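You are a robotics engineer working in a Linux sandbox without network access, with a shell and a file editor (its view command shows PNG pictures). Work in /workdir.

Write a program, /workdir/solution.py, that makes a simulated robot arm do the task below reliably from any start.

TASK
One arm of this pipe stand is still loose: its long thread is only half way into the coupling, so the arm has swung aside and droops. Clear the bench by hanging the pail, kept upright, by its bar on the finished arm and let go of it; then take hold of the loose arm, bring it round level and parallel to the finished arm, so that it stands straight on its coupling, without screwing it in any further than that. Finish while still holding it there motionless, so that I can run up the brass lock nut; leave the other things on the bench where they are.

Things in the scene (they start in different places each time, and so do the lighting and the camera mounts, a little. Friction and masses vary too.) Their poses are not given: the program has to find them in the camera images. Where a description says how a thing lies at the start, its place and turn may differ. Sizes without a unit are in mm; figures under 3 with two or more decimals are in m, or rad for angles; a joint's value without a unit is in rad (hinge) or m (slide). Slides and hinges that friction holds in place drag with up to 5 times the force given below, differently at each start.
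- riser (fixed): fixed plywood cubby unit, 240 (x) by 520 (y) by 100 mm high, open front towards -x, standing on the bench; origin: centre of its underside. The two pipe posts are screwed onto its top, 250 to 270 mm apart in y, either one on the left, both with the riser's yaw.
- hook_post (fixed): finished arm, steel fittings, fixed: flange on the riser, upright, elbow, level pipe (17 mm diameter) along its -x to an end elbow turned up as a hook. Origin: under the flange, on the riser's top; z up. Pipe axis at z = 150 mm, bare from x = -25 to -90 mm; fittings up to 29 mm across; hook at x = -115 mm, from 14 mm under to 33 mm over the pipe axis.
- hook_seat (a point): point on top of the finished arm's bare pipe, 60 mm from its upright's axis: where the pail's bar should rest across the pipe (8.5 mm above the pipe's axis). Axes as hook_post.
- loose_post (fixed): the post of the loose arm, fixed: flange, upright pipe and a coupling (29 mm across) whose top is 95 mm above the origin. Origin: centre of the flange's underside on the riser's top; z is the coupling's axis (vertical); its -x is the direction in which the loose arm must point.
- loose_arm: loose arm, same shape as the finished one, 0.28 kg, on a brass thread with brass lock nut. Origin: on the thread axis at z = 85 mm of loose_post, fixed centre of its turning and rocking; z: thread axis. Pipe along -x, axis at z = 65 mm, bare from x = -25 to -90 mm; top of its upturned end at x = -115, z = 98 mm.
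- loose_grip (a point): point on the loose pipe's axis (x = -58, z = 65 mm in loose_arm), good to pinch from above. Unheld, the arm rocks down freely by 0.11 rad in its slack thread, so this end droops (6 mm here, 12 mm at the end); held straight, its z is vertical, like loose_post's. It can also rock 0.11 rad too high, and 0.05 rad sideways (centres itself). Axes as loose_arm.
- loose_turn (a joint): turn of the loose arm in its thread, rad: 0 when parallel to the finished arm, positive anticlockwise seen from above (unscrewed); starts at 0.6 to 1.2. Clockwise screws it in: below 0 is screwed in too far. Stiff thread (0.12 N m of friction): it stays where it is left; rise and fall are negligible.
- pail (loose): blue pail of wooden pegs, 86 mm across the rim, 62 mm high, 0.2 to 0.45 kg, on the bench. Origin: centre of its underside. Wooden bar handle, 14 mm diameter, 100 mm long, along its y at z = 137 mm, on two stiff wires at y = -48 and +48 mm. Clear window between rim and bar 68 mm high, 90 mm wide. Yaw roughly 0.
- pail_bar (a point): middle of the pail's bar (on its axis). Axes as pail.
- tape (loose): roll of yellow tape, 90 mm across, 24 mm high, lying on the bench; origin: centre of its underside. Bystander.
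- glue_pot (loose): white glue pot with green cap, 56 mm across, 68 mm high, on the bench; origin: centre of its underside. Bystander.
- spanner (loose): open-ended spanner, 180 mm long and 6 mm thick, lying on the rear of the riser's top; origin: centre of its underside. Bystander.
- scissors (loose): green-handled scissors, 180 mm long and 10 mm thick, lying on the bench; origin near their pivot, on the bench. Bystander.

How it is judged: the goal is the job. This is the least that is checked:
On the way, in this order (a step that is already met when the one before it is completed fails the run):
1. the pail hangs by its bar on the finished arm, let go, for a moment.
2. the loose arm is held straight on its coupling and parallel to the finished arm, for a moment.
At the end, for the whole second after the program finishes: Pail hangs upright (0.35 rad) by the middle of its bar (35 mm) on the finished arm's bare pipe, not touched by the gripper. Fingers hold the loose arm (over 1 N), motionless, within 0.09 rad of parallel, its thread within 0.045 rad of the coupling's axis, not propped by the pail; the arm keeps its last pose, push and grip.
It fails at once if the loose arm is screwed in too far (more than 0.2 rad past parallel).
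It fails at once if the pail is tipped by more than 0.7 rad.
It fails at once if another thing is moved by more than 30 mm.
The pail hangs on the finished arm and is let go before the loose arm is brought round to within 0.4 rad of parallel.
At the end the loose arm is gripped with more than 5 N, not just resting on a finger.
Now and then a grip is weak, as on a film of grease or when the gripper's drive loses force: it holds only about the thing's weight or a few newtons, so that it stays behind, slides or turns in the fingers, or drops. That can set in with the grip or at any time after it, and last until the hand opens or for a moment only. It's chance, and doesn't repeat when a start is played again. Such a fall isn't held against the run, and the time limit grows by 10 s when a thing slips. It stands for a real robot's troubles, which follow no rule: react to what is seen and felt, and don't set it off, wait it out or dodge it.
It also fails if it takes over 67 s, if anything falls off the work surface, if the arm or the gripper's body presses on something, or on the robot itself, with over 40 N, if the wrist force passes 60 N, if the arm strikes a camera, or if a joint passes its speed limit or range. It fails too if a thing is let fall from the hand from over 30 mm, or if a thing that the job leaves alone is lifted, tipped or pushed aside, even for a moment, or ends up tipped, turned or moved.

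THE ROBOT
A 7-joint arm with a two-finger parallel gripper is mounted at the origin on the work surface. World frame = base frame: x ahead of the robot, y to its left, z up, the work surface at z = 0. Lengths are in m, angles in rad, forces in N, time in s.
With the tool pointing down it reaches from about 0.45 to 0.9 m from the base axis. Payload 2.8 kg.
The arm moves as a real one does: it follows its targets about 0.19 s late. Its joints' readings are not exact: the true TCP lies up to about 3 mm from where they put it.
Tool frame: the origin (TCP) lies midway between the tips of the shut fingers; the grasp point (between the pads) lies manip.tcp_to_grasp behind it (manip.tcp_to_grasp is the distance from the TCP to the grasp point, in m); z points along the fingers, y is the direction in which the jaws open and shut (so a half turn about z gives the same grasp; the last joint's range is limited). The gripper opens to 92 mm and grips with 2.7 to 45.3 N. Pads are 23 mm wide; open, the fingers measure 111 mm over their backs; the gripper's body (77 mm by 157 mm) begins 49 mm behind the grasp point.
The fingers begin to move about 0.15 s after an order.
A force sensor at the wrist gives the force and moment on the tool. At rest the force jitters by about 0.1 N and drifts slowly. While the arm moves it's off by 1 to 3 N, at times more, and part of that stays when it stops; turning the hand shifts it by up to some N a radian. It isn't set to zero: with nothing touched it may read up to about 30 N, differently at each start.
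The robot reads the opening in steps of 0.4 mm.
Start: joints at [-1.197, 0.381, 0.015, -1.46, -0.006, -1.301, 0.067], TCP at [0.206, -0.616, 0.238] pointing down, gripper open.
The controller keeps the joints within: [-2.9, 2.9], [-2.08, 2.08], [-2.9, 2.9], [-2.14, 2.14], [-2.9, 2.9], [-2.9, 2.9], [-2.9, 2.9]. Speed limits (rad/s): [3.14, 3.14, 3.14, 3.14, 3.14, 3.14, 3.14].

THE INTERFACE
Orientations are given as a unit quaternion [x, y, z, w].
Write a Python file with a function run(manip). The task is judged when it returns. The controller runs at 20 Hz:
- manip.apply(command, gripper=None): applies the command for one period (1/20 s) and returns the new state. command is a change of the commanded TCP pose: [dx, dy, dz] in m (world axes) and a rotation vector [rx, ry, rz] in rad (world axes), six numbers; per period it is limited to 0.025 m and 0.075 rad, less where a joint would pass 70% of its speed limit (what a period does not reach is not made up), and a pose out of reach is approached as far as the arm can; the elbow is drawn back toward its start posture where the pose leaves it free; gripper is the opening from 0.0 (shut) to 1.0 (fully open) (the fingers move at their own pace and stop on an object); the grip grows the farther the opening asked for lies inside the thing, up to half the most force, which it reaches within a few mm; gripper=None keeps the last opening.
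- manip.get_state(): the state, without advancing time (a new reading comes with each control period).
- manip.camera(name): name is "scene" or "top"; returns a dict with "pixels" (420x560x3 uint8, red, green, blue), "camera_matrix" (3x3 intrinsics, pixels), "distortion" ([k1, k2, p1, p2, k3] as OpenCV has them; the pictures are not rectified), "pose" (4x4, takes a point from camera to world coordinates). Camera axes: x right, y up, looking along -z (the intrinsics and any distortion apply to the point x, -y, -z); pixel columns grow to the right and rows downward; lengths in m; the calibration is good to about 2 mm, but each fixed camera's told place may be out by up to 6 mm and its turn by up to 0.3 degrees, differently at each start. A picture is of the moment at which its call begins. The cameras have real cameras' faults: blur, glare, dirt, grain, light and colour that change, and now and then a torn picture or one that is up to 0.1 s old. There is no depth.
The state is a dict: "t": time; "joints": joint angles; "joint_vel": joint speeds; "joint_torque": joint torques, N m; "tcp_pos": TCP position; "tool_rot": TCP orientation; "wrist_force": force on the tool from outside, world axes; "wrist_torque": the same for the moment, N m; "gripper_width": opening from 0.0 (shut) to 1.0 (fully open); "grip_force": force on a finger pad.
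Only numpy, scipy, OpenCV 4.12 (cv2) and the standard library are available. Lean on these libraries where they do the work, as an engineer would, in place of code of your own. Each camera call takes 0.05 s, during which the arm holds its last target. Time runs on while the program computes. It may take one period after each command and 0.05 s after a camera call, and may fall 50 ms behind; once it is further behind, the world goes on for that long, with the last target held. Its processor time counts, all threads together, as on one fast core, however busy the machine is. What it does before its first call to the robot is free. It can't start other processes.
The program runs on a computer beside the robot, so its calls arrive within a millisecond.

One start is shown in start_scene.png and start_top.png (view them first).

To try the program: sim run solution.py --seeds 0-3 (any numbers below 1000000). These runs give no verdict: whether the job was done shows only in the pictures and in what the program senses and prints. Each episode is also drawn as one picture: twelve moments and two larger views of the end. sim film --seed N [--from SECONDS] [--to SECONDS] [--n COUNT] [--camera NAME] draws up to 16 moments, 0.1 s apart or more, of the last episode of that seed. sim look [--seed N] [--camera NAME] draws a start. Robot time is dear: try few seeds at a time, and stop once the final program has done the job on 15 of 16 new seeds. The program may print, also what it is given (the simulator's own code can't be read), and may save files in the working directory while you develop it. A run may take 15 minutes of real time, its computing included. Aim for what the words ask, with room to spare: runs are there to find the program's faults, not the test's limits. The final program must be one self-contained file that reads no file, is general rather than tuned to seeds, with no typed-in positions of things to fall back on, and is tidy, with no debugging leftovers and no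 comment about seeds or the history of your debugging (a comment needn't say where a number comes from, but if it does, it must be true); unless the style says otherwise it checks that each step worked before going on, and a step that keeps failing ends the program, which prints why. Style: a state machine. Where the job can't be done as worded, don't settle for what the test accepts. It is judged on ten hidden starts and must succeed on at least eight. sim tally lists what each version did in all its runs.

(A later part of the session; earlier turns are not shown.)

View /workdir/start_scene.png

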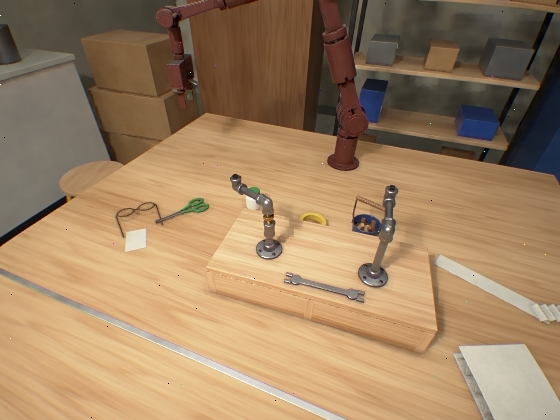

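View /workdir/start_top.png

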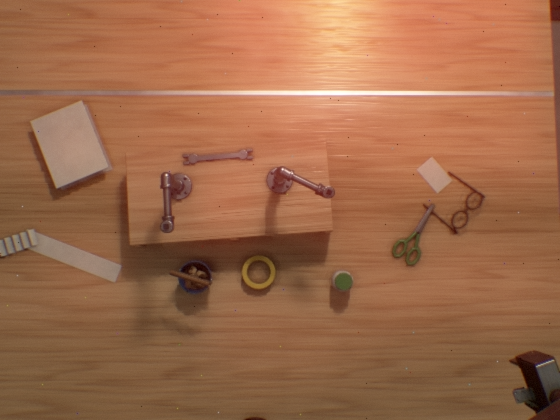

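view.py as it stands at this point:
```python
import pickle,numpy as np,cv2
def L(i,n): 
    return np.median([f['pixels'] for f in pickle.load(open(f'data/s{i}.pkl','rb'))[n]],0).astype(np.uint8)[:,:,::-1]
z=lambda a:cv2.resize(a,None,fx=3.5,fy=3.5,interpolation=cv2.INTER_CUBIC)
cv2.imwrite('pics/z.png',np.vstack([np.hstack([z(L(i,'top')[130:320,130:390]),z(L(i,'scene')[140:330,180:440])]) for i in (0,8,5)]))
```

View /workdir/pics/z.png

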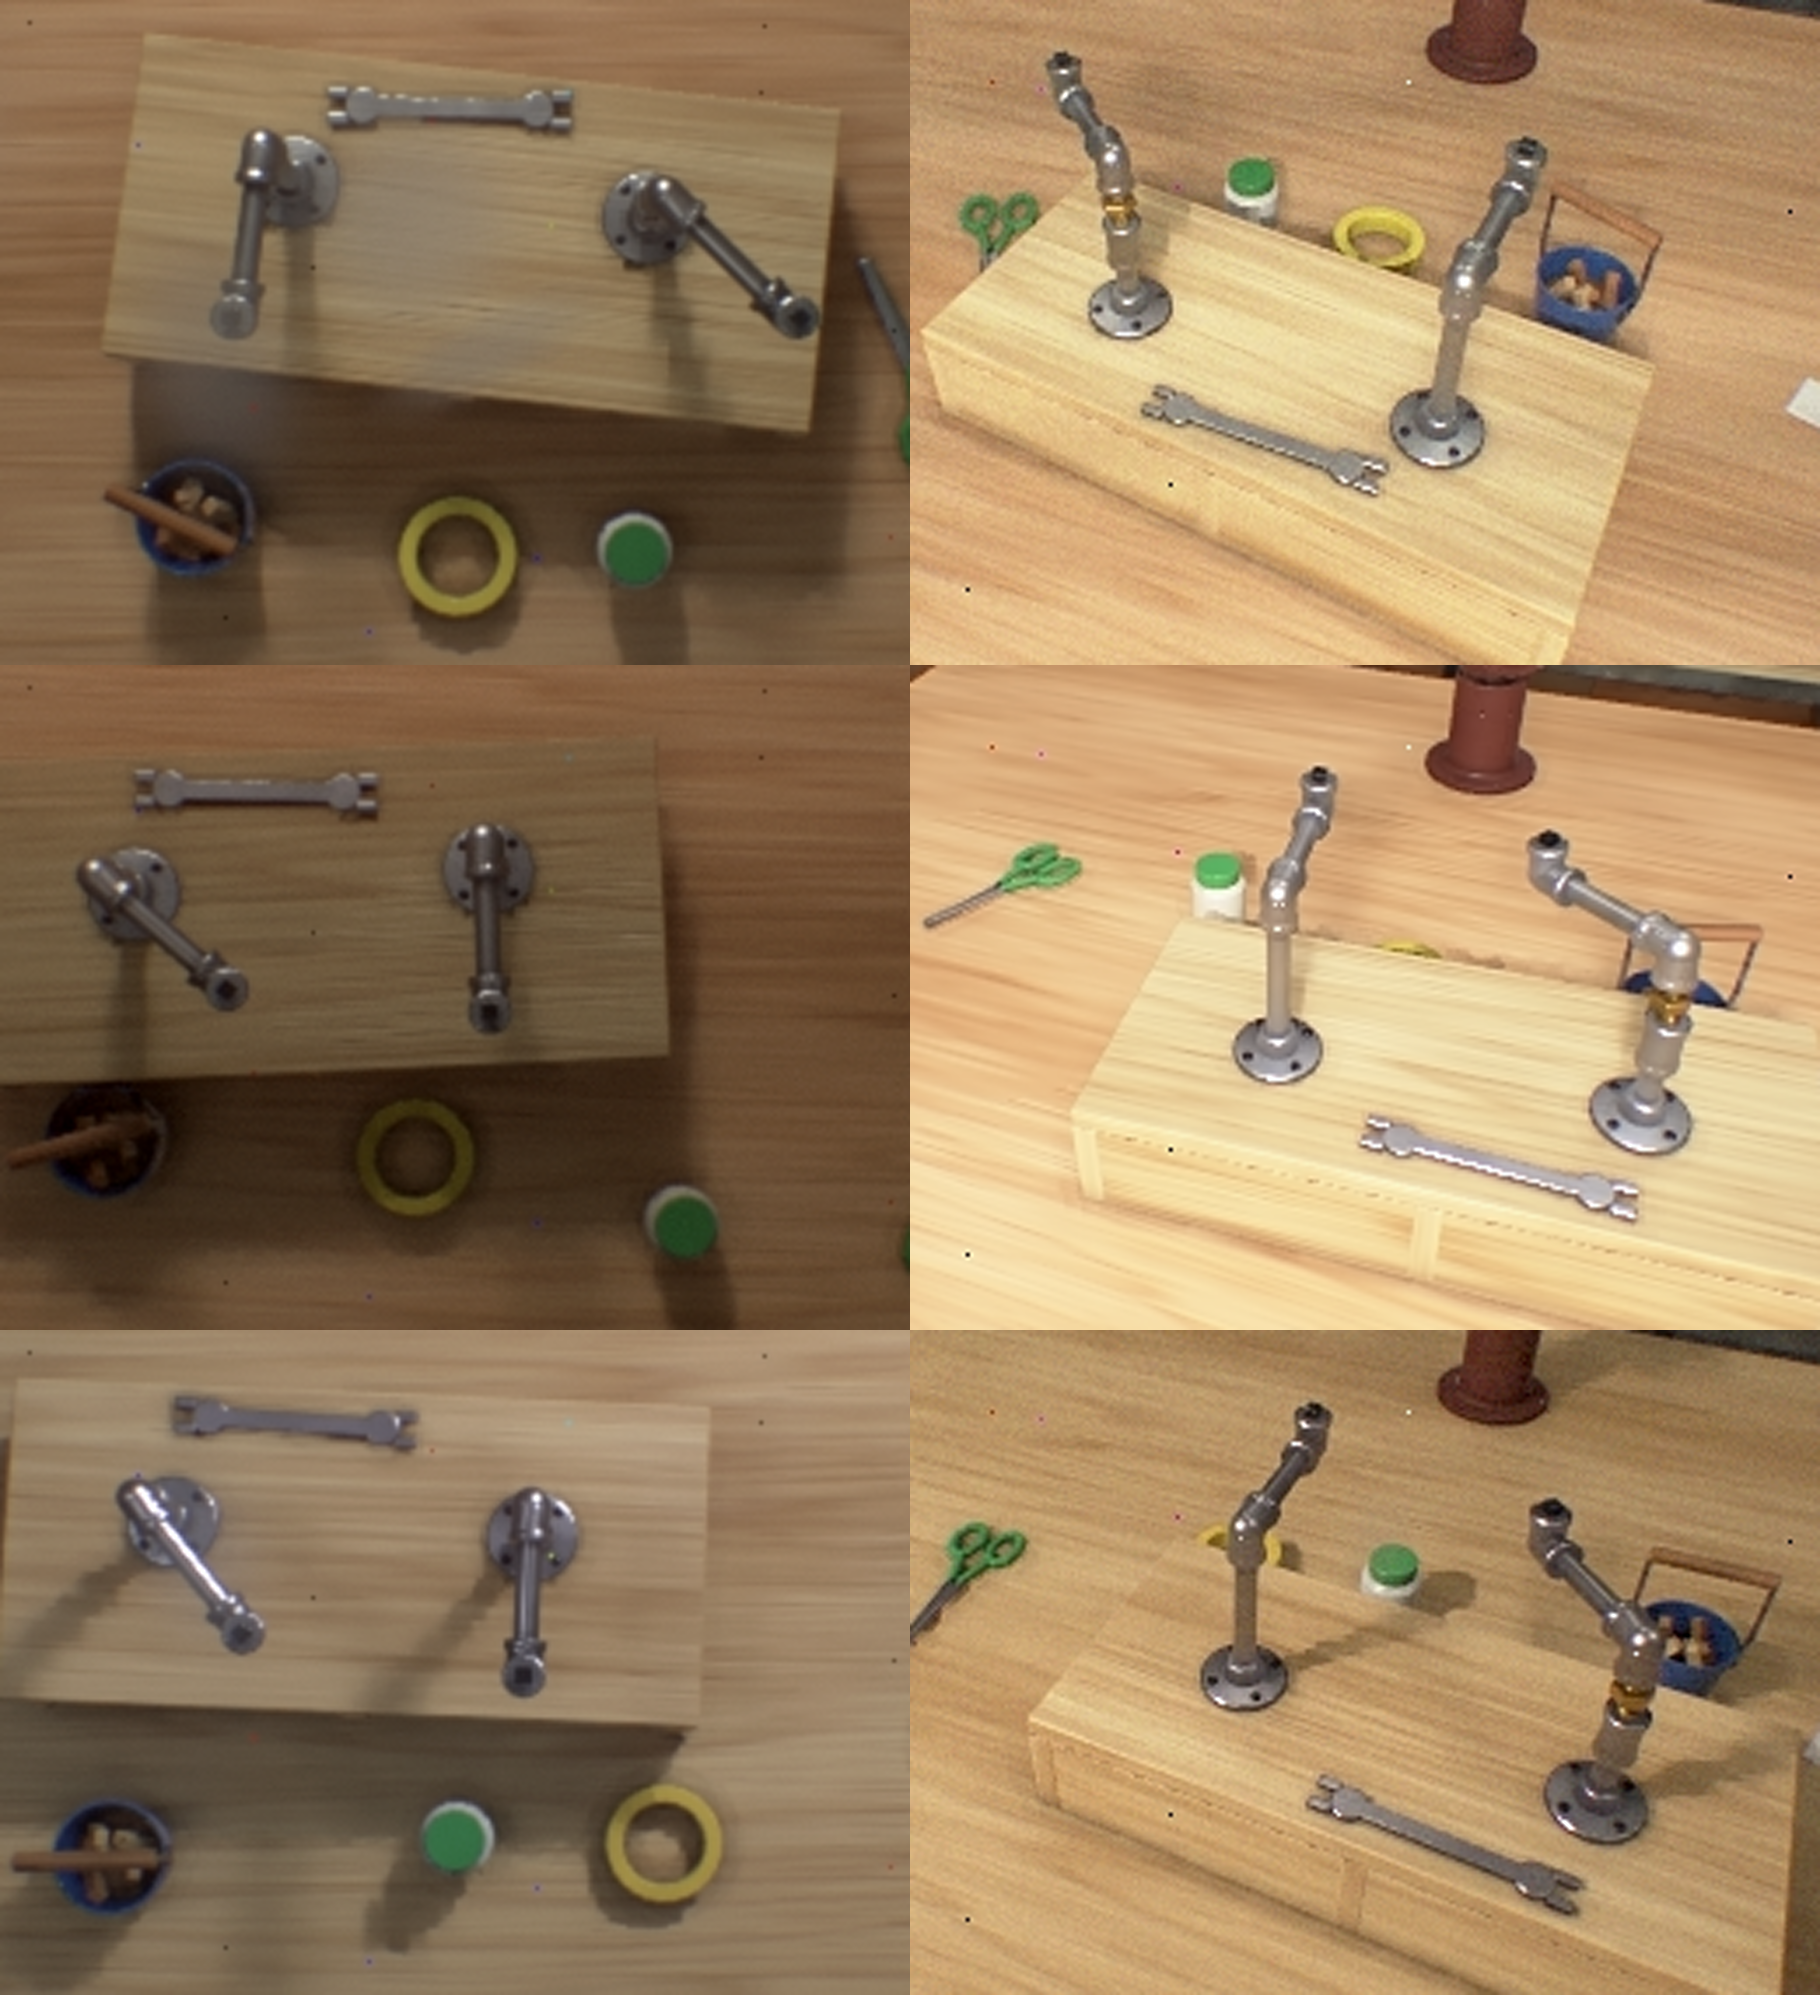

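```bash
cd /workdir; cat > view.py <<'E'
import pickle,numpy as np,cv2
def L(i,n): 
    return np.mean([f['pixels'] for f in pickle.load(open(f'data/s{i}.pkl','rb'))[n]],0).astype(np.float32)
rows=[]
for i in (0,2,8,9,11,4):
    r=[]
    for n,sl in (('top',np.s_[140:330,130:390]),('scene',np.s_[140:330,180:440])):
        im=L(i,n); bg=cv2.medianBlur(im.astype(np.uint8),41).astype(np.float32)
        l=np.log(im+6)-np.log(bg+6)
        blue=l[...,2]-(l[...,0]+l[...,1])/2
        red=l[...,0]-l[...,1]
        for f,s in ((blue,250),(red,500)):
            r.append(cv2.resize(np.clip(100+s*f[sl],0,255).astype(np.uint8),None,fx=1.8,fy=1.8))
    rows.append(np.hstack(r))
cv2.imwrite('pics/z.png',np.vstack(rows))
E
python3 view.py
```

View /workdir/pics/z.png

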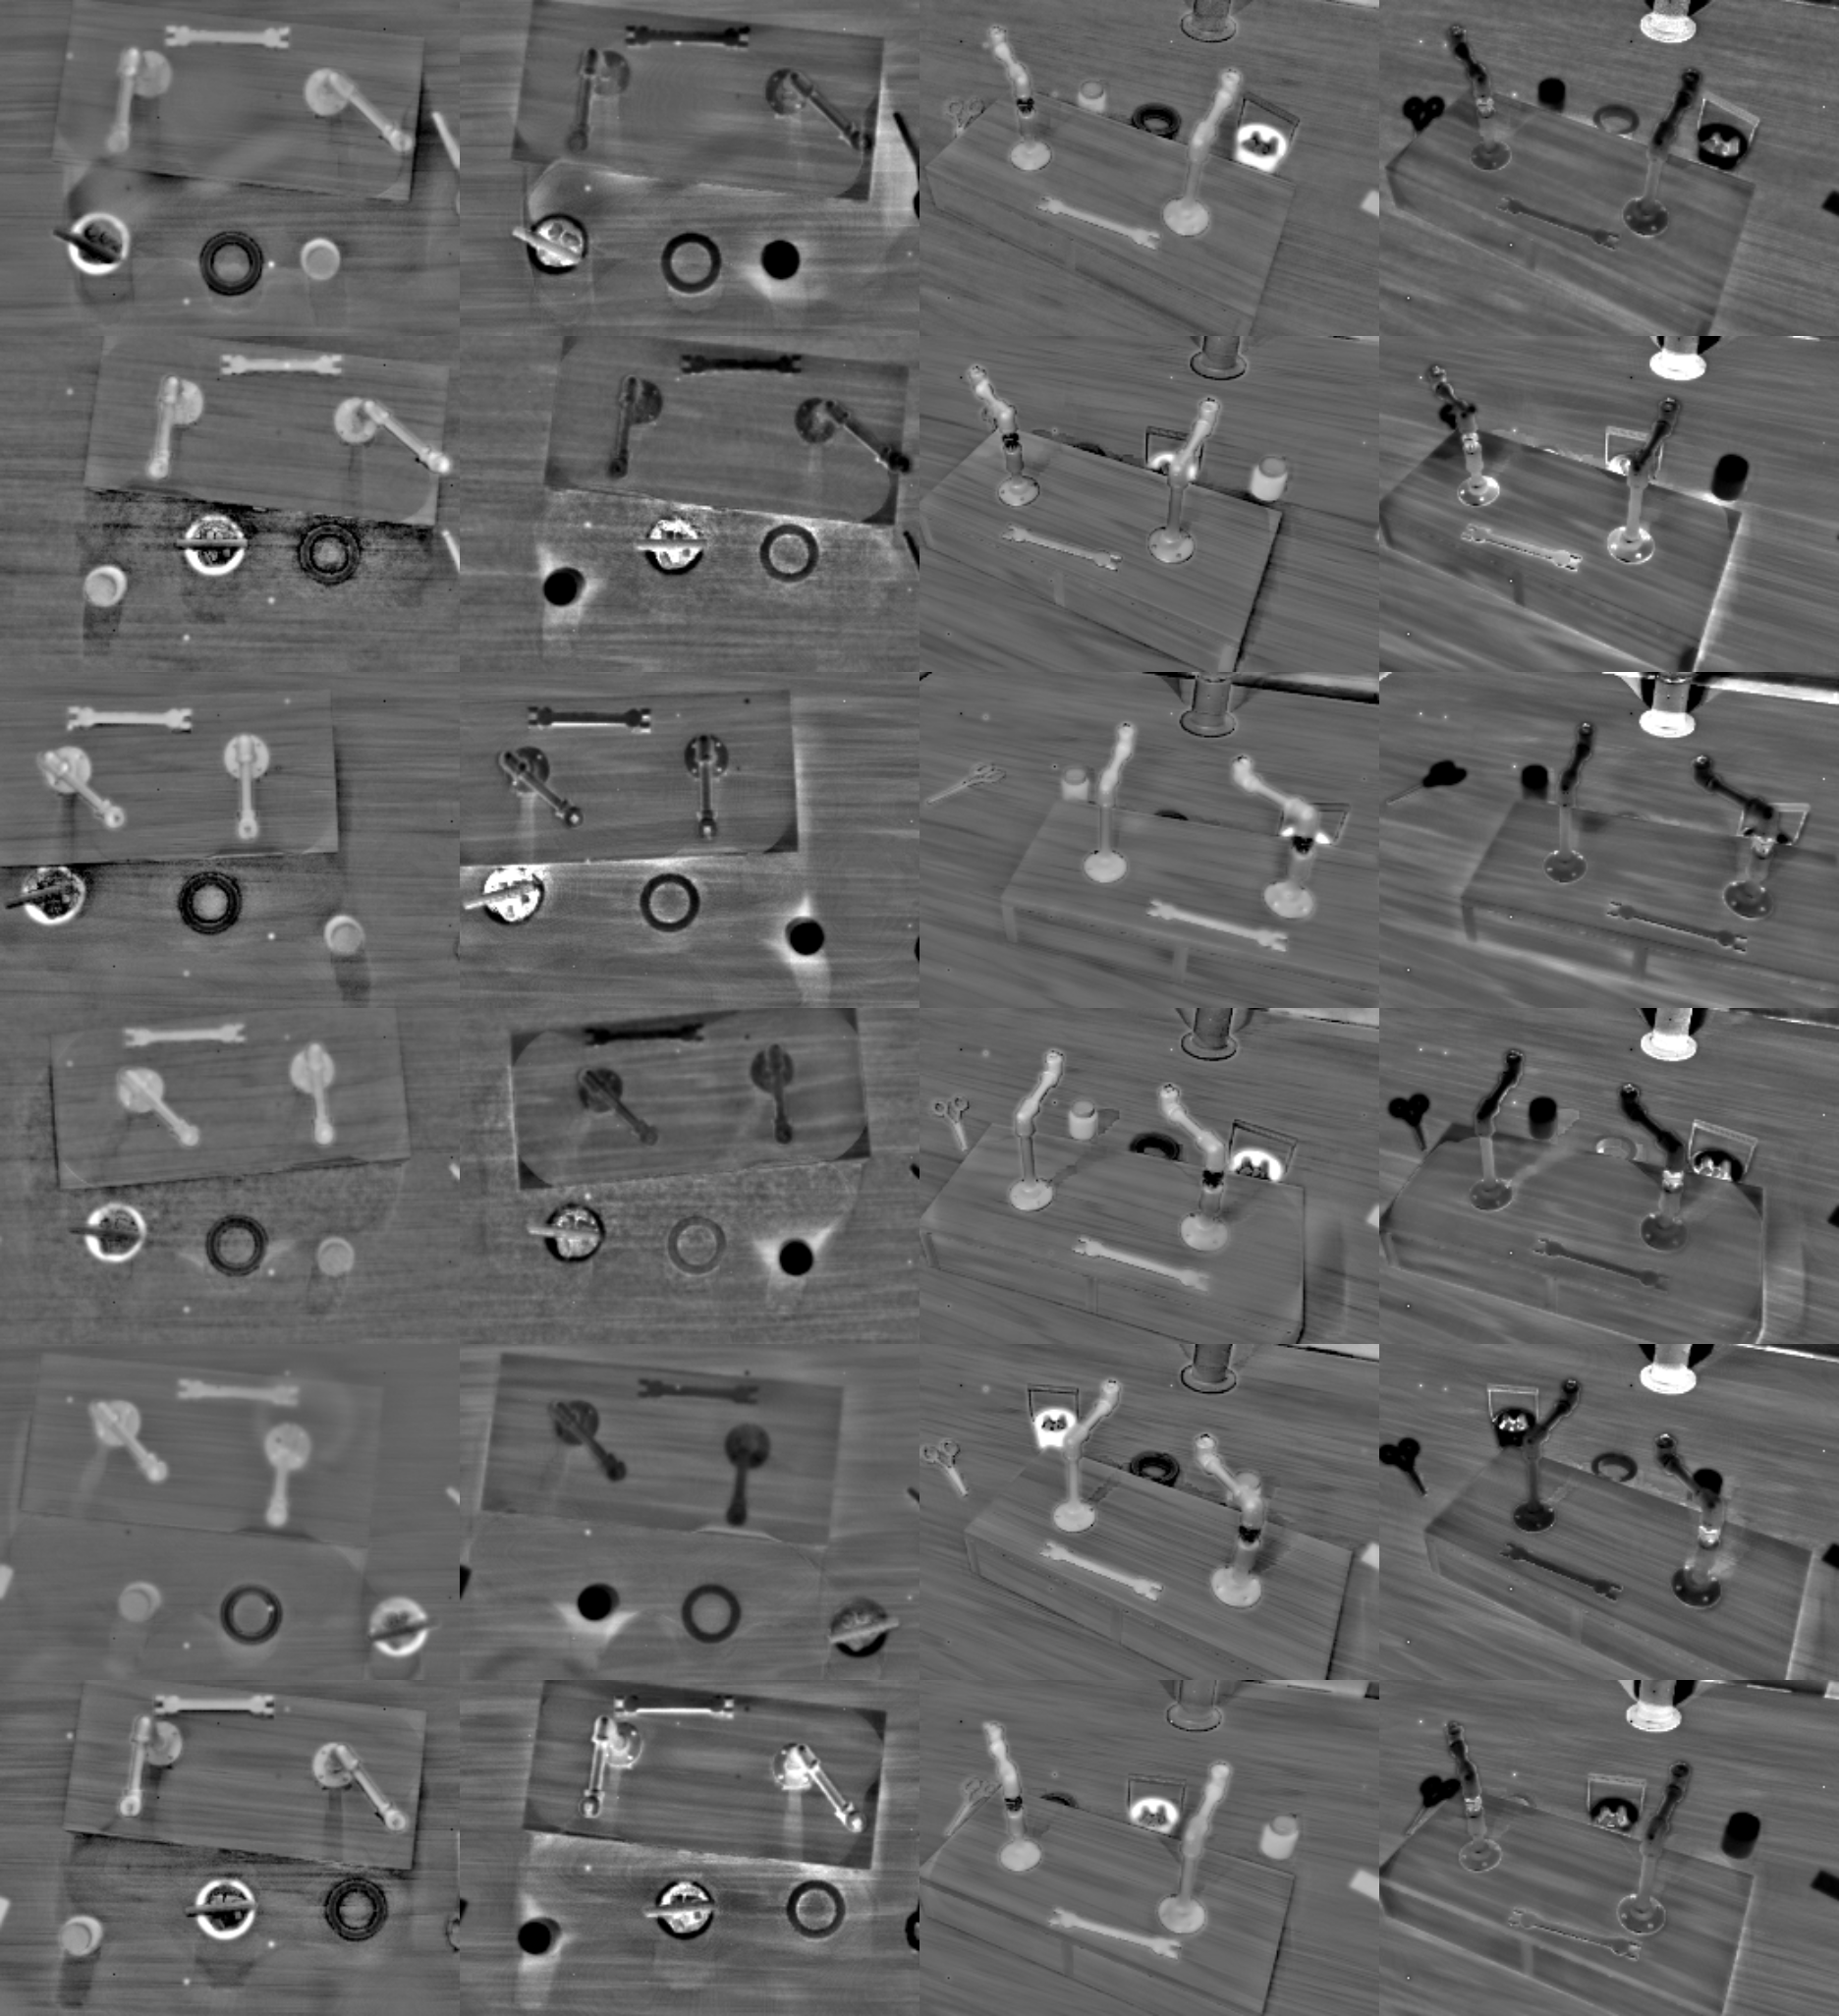

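```bash
cd /workdir; cat > vis.py <<'E'
import cv2
import numpy as np
from scipy.ndimage import map_coordinates
from scipy.optimize import least_squares
from scipy.spatial.transform import Rotation

cv2.setNumThreads(1)

# Sizes of the things, m and rad.
RISER_TOP = 0.100
PIPE_Z = 0.250              # axis of a level arm, above the bench
PIPE_R = 0.0085
PIVOT_Z = 0.185             # the loose arm turns and rocks about this height
SLACK = 0.11                # it rocks this far down, and this far up
BAR_Z = 0.137
BAR_R = 0.007
RIM_Z = 0.062
RIM_R = 0.043
X, Y, Z = np.eye(3)


class Failure(Exception):
    """A step cannot be done; the message says why."""


def turn(axis, angle):
    return Rotation.from_rotvec(np.asarray(axis) * angle)


# ------------------------------------------------------------------ pictures

class View:
    """The mean of a few pictures from one camera, with its geometry."""

    def __init__(self, shots):
        self.matrix, self.distortion = shots[0]["camera_matrix"], shots[0]["distortion"]
        pose = np.asarray(shots[0]["pose"])
        self.place = pose[:3, 3]
        self.axes = pose[:3, :3] * [1, -1, -1]
        mean = sum(s["pixels"].astype(np.float32) for s in shots) / len(shots)
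        self.log = np.log(mean + 6)
        # Steel and the pail are bluer than the wood round them, in any light.
        blue = self.log[..., 2] - (self.log[..., 0] + self.log[..., 1]) / 2
        coded = np.clip(blue * 100 + 170, 0, 255).astype(np.uint8)
        self.blue = blue - (cv2.medianBlur(coded, 51).astype(np.float32) - 169.5) / 100

    def project(self, points):
        local = (np.asarray(points) - self.place) @ self.axes
        xy = local[..., :2] / local[..., 2:]
        r2 = (xy ** 2).sum(-1, keepdims=True)
        k1, k2, _, _, k3 = self.distortion
        xy = xy * (1 + r2 * (k1 + r2 * (k2 + r2 * k3)))
        return xy * np.diag(self.matrix)[:2] + self.matrix[:2, 2]

    def plan(self, image, z):
        """The image as a map, on GRID, of the level plane at height z."""
        pixels = self.project(GRID + z * Z).astype(np.float32)
        return cv2.remap(image, pixels, None, cv2.INTER_LINEAR)


CELL = 0.003
GRID = np.stack(np.meshgrid(np.arange(0.25, 1.05, CELL), np.arange(-0.6, 0.6, CELL), [0.0],
                            indexing="ij"), -1)[:, :, 0]


def sample(image, pixels):
    return map_coordinates(image, [pixels[..., 1], pixels[..., 0]], order=1, mode="nearest")


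def match(plan, shape):
    """How well the shape fits the map at each cell, -1 to 1."""
    half = shape.shape[0] // 2
    padded = cv2.copyMakeBorder(plan, half, half, half, half, cv2.BORDER_CONSTANT)
    return cv2.matchTemplate(padded, shape.astype(np.float32), cv2.TM_CCOEFF_NORMED)


def radii(reach):
    steps = np.arange(-int(reach / CELL), int(reach / CELL) + 1) * CELL
    return np.hypot(*np.meshgrid(steps, steps))


def cylinder(start, end, radius, end_radius=None):
    """Points on the two rims of a cylinder or cone, sizes in mm, along x or z."""
    start, end = np.array(start, float), np.array(end, float)
    across = np.cross(Y, end - start) / np.linalg.norm(end - start)
    angles = np.linspace(0, 2 * np.pi, 24, endpoint=False)[:, None]
    ring = np.cos(angles) * Y + np.sin(angles) * across
    return np.vstack([start + radius * ring, end + (end_radius or radius) * ring]) / 1000


# Convex solids: the arm about its pivot, the posts about their origins.
ARM = [cylinder((0, 0, 42), (0, 0, 65), 13), cylinder((0, 0, 65), (0, 0, 76), 13, 7),
       cylinder((0, 0, 65), (-25, 0, 65), 13), cylinder((-25, 0, 65), (-90, 0, 65), 8.5),
       cylinder((-90, 0, 65), (-115, 0, 65), 13), cylinder((-115, 0, 65), (-115, 0, 54), 13, 7),
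       cylinder((-115, 0, 65), (-115, 0, 90), 13), cylinder((-115, 0, 90), (-115, 0, 98), 6)]
FLANGE = [cylinder((0, 0, 0), (0, 0, 5), 32.5)]
HOOK_POST = FLANGE + [cylinder((0, 0, 0), (0, 0, 130), 8.5)]
LOOSE_POST = FLANGE + [cylinder((0, 0, 0), (0, 0, 60), 8.5), cylinder((0, 0, 60), (0, 0, 95), 13)]
PAIL = [cylinder((0, 0, 0), (0, 0, 62), 33, 43)]


def outline(view, solids):
    """Points on the outline of the solids: (solid, weights of its points, normal in the picture)."""
    hulls = []
    mask = np.zeros(view.blue.shape, np.uint8)
    for solid in solids:
        pixels = view.project(solid)
        order = cv2.convexHull(pixels.astype(np.float32), returnPoints=False).ravel()
        cv2.fillConvexPoly(mask, np.round(pixels[order] * 16).astype(np.int32), 1, shift=4)
        hulls.append((pixels, order))
    first, second, share, normals, offset = [], [], [], [], 0
    for pixels, order in hulls:
        after = np.roll(order, -1)
        edges = pixels[after] - pixels[order]
        lengths = np.linalg.norm(edges, axis=1)
        ends = np.cumsum(lengths)
        along = np.arange(0.5, ends[-1], 1.2)
        k = np.searchsorted(ends, along)
        t = 1 - (ends[k] - along) / lengths[k]
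        normal = edges[k, ::-1] * [1, -1] / lengths[k, None]
        free = sample(mask, pixels[order[k]] + t[:, None] * edges[k] + 2 * normal) == 0
        first.append(order[k][free] + offset)
        second.append(after[k][free] + offset)
        share.append(t[free])
        normals.append(normal[free])
        offset += len(pixels)
    return tuple(map(np.concatenate, (first, second, share, normals)))


def fit_outline(views, model, start, spread, reaches=(4, 2.5, 1.5)):
    """Fit model(parameters, view number) -> solids to the edges of what is blue in the views.

    spread is how far each parameter may be expected to lie from start.
    Returns the parameters and, per view, the share of the outline that lies on an edge.
    """
    start = np.asarray(start, float)
    best = start
    for reach in reaches:
        steps = np.arange(-reach, reach + 0.01, 0.25)
        targets = []
        for n, view in enumerate(views):
            solids = model(best, n)
            first, second, share, normals = outline(view, solids)
            pixels = view.project(np.vstack(solids))
            pixels = pixels[first] + share[:, None] * (pixels[second] - pixels[first])
            probes = pixels[:, None] + steps[:, None] * normals[:, None]
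            drop = (sample(view.blue, probes - 0.8 * normals[:, None])
                    - sample(view.blue, probes + 0.8 * normals[:, None]))
            peak = drop.max(1)
            near_peak = np.maximum(drop - 0.75 * peak[:, None], 0) + 1e-9
            edge = pixels + (near_peak @ steps / near_peak.sum(1))[:, None] * normals
            weight = np.clip(peak / 0.15, 0, 1) * (peak > np.maximum(drop[:, 0], drop[:, -1]))
            targets.append((first, second, share, normals, edge, weight))

        def misses(parameters):
            result = []
            for n, (first, second, share, normals, edge, _) in enumerate(targets):
                pixels = views[n].project(np.vstack(model(parameters, n)))
                pixels = pixels[first] + share[:, None] * (pixels[second] - pixels[first])
                result.append(((pixels - edge) * normals).sum(1))
            return result

        def residuals(parameters):
            return np.concatenate([m * t[-1] for m, t in zip(misses(parameters), targets)]
                                  + [0.5 * (parameters - start) / spread])

        best = least_squares(residuals, best, loss="soft_l1", f_scale=0.5, x_scale=spread, max_nfev=5).x
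    return best, [np.mean((np.abs(m) < 1.2) & (t[-1] > 0.3)) for m, t in zip(misses(best), targets)]


def arm_solids(post, yaw, droop=0.0, lean=0.0):
    matrix = Rotation.from_euler("ZYX", [yaw, -droop, lean]).as_matrix().T
    return [solid @ matrix + [*post, PIVOT_Z] for solid in ARM]


def post_solids(solids, post):
    return [solid + [*post, RISER_TOP] for solid in solids]


def find_posts(top, scene):
    """The two likeliest posts, each as (x, y, yaw of its arm), good to a few mm."""
    disc = radii(0.048) < 0.0325
    flange = [match(v.plan(np.clip(v.blue, 0, 0.4), RISER_TOP + 0.004), disc) for v in (top, scene)]
    score = flange[0] + cv2.dilate(flange[1], np.ones((7, 7)))
    yaws = np.arange(-0.8, 2.0, 0.03)
    along, across = np.meshgrid(np.linspace(-0.12, -0.04, 17), [-0.024, -0.003, 0.003, 0.024])
    arm = np.stack([along.ravel(), across.ravel(), 0 * along.ravel()], 1)
    arms = np.einsum("nij,pj->npi", Rotation.from_euler("z", yaws).as_matrix(), arm)
    found = []
    for _ in range(6):
        cell = np.unravel_index(score.argmax(), score.shape)
        place = GRID[cell]
        blue = np.clip(sample(top.blue, top.project(place + arms + PIPE_Z * Z)), -0.1, 0.4)
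        ridge = (blue * np.where(np.abs(arm[:, 1]) < 0.01, 1, -1)).mean(1)
        found.append((score[cell] + 5 * ridge.max(), np.array([*place[:2], yaws[ridge.argmax()]])))
        cv2.circle(score, (int(cell[1]), int(cell[0])), int(0.05 / CELL), -1, -1)
    pairs = [(sa + sb, a, b) for sa, a in found for sb, b in found
             if 0.22 < np.linalg.norm(a[:2] - b[:2]) < 0.30 and 0.35 < b[2] - a[2] < 1.45]
    if not pairs:
        raise Failure("the two pipe posts are not to be seen")
    return max(pairs, key=lambda pair: pair[0])[1:]


def stand_model(p, n):
    shift = p[6:8] * n
    hook, loose = p[0:2] + shift, p[3:5] + shift
    return (post_solids(HOOK_POST, hook) + arm_solids(hook, p[2])
            + post_solids(LOOSE_POST, loose) + arm_solids(loose, p[5], SLACK))


def find_stand(top, scene):
    hook, loose = find_posts(top, scene)
    return fit_outline([top, scene], stand_model, [*hook, *loose, 0, 0],
                       np.array([0.01, 0.01, 0.1, 0.01, 0.01, 0.1, 0.01, 0.01]), (6, 4, 2.5, 1.5))


def find_pail(top, floor):
    """(x, y, yaw) of a pail whose underside is at height floor, and how well its rim fits."""
    ring = np.abs(radii(0.054) - 0.039) < 0.005
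    plan = top.plan(np.clip(top.blue, 0, 0.8), floor + RIM_Z - 0.008)
    score = match(plan, ring)
    cell = np.unravel_index(score.argmax(), score.shape)
    place, seen = fit_outline([top], lambda p, n: [PAIL[0] + [*p, floor]], GRID[cell][:2], np.full(2, 0.01), (2.5, 1.5))
    yaws = np.arange(-np.pi / 2, np.pi / 2, 0.02)
    across, along = np.meshgrid([-0.0105, -0.003, 0.003, 0.0105], np.linspace(-0.046, 0.046, 40))
    bar = np.stack([across, along, 0 * along], -1)
    bars = np.einsum("nij,abj->nabi", Rotation.from_euler("z", yaws).as_matrix(), bar)
    pixels = top.project(bars + [*place, floor + BAR_Z])
    # The bar is a stripe that is redder, and brighter, than what lies on both sides of it.
    stripe = sample(top.log[..., 0] - 0.5 * top.log[..., 2], pixels)
    sides = np.clip(stripe[..., 1:3] - stripe[..., [0, 3]], -0.3, 0.3)
    fit = sides.mean((1, 2))
    return np.array([*place, yaws[fit.argmax()]]), score[cell], seen[0], fit.max()
E
cat > tv.py <<'E'
import pickle,numpy as np,cv2,time,sys
from vis import *
np.set_printoptions(precision=4,suppress=True,linewidth=150)
def draw(v,solids,box,k=4,lines=()):
    im=np.exp(v.log)-6; x0,y0,x1,y1=box
    im=im[y0:y1,x0:x1,::-1]; im=np.clip(im*150/im.mean(),0,255).astype(np.uint8)
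    im=cv2.resize(im,None,fx=k,fy=k,interpolation=cv2.INTER_CUBIC)
    a,b,s,n=outline(v,solids); p=v.project(np.vstack(solids)); p=p[a]+s[:,None]*(p[b]-p[a])
    f=lambda q:tuple(np.round((q-[x0,y0]+.5)*k-.5).astype(int))
    for q in p: cv2.circle(im,f(q),1,(0,255,0),-1)
    for l in lines:
        q=v.project(l); cv2.line(im,f(q[0]),f(q[1]),(255,255,0),1)
    return im
if __name__=='__main__':
  rows=[]
  for i in range(14):
    d=pickle.load(open(f'data/s{i}.pkl','rb'))
    t=time.process_time()
    top,scene=View(d['top'][:4]),View(d['scene'][:4]); t1=time.process_time()
    p,q=find_stand(top,scene); t2=time.process_time()
    pl,*qq=find_pail(top,0); t3=time.process_time()
    rel=turn(Z,-p[2]).apply([*(p[3:5]-p[:2]),0])
    print(i,p,np.round(q,2),rel[:2],'|',pl,np.round(qq,2),np.round([t1-t,t2-t1,t3-t2],2))
    r=[]
    for n,v,box in((0,top,(130,150,390,330)),(1,scene,(190,145,450,325))):
        c=np.array([*(pl[:2]+n*p[6:8]),0]); b=turn(Z,pl[2]).apply([[0,-.05,BAR_Z],[0,.05,BAR_Z]])+c
        r.append(draw(v,stand_model(p,n)+[PAIL[0]+c],box,3.5,[b]))
    rows.append(np.hstack(r))
  for k in range(0,14,3): cv2.imwrite(f'pics/z{k}.png',np.vstack(rows[k:k+3]))
E
OMP_NUM_THREADS=1 python3 tv.py
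```

View /workdir/pics/z0.png

```text
0 [ 0.6912  0.1031 -0.1272  0.6625 -0.1585  0.8283 -0.0137 -0.0039] [0.81 0.68] [ 0.0047 -0.2631] | [ 0.4476  0.1782 -0.4908] [0.74 0.93 0.2 ] [0.03 0.19 0.03]
1 [ 0.6399  0.2144  0.106   0.6627 -0.0421  1.113   0.0106 -0.0095] [0.81 0.65] [-0.0044 -0.2574] | [0.4484 0.2391 0.3492] [0.7  0.99 0.19] [0.03 0.23 0.03]
2 [ 0.7049  0.0609 -0.1067  0.6824 -0.2006  0.9039 -0.0077  0.0033] [0.78 0.64] [ 0.0055 -0.2624] | [0.4948 0.0077 0.0292] [0.67 0.81 0.25] [0.02 0.24 0.03]
3 [ 0.6668  0.1345  0.0136  0.6649 -0.1255  0.7595 -0.0014  0.0062] [0.76 0.61] [-0.0054 -0.26  ] | [ 0.46   -0.1741 -0.2308] [0.66 0.93 0.12] [0.03 0.23 0.03]
4 [ 0.7077  0.1135 -0.1016  0.6779 -0.1491  0.6821 -0.0017 -0.001 ] [0.79 0.65] [-0.003  -0.2643] | [0.4648 0.0124 0.1092] [0.78 0.96 0.2 ] [0.02 0.24 0.03]
5 [ 0.6623 -0.0723 -0.0657  0.6762  0.1944  0.6605 -0.0013 -0.0002] [0.85 0.52] [-0.0036  0.2671] | [ 0.4303  0.2474 -0.0708] [0.72 0.91 0.19] [0.02 0.21 0.03]
6 [ 0.68   -0.2034 -0.0159  0.683   0.052   0.8369  0.0028  0.002 ] [0.74 0.58] [-0.0011  0.2554] | [0.476  0.0557 0.3292] [0.72 0.89 0.18] [0.02 0.22 0.03]
7 [ 0.6515  0.165  -0.074   0.6305 -0.093   0.9652 -0.0042  0.0043] [0.83 0.68] [-0.0018 -0.2589] | [ 0.4054  0.2363 -0.2308] [0.78 0.97 0.16] [0.03 0.22 0.03]
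8 [ 0.6687 -0.0457  0.0692  0.6438  0.2148  0.8742  0.0038  0.0023] [0.75 0.6 ] [-0.0068  0.2616] | [0.4605 0.2355 0.2492] [0.58 0.81 0.2 ] [0.02 0.23 0.03]
9 [ 0.7169 -0.1332  0.0759  0.6928  0.1243  0.8006 -0.0108 -0.0005] [0.73 0.55] [-0.0046  0.2585] | [ 0.4848  0.1682 -0.1708] [0.75 0.94 0.22] [0.03 0.22 0.03]
10 [ 0.7055  0.1031 -0.0935  0.6829 -0.1659  0.6991  0.0011  0.0045] [0.77 0.62] [ 0.0026 -0.2699] | [ 0.4757 -0.0406 -0.4308] [0.78 0.9  0.2 ] [0.02 0.21 0.03]
11 [ 0.6468 -0.0785 -0.1109  0.6829  0.1775  0.7591  0.0027 -0.0056] [0.85 0.58] [0.0076 0.2584] | [ 0.3767 -0.2423  0.2892] [0.62 0.94 0.23] [0.02 0.19 0.03]
12 [ 0.6449  0.2188 -0.0892  0.6175 -0.0467  0.6144  0.0007 -0.0029] [0.87 0.66] [-0.0036 -0.2669] | [ 0.4261 -0.0491  0.1292] [0.6  0.84 0.18] [0.02 0.19 0.03]
13 [ 0.6688  0.1792 -0.07    0.6454 -0.0835  0.579  -0.0083 -0.0018] [0.82 0.63] [-0.005  -0.2637] | [ 0.4436  0.2468 -0.2308] [0.74 0.94 0.16] [0.02 0.19 0.03]
```

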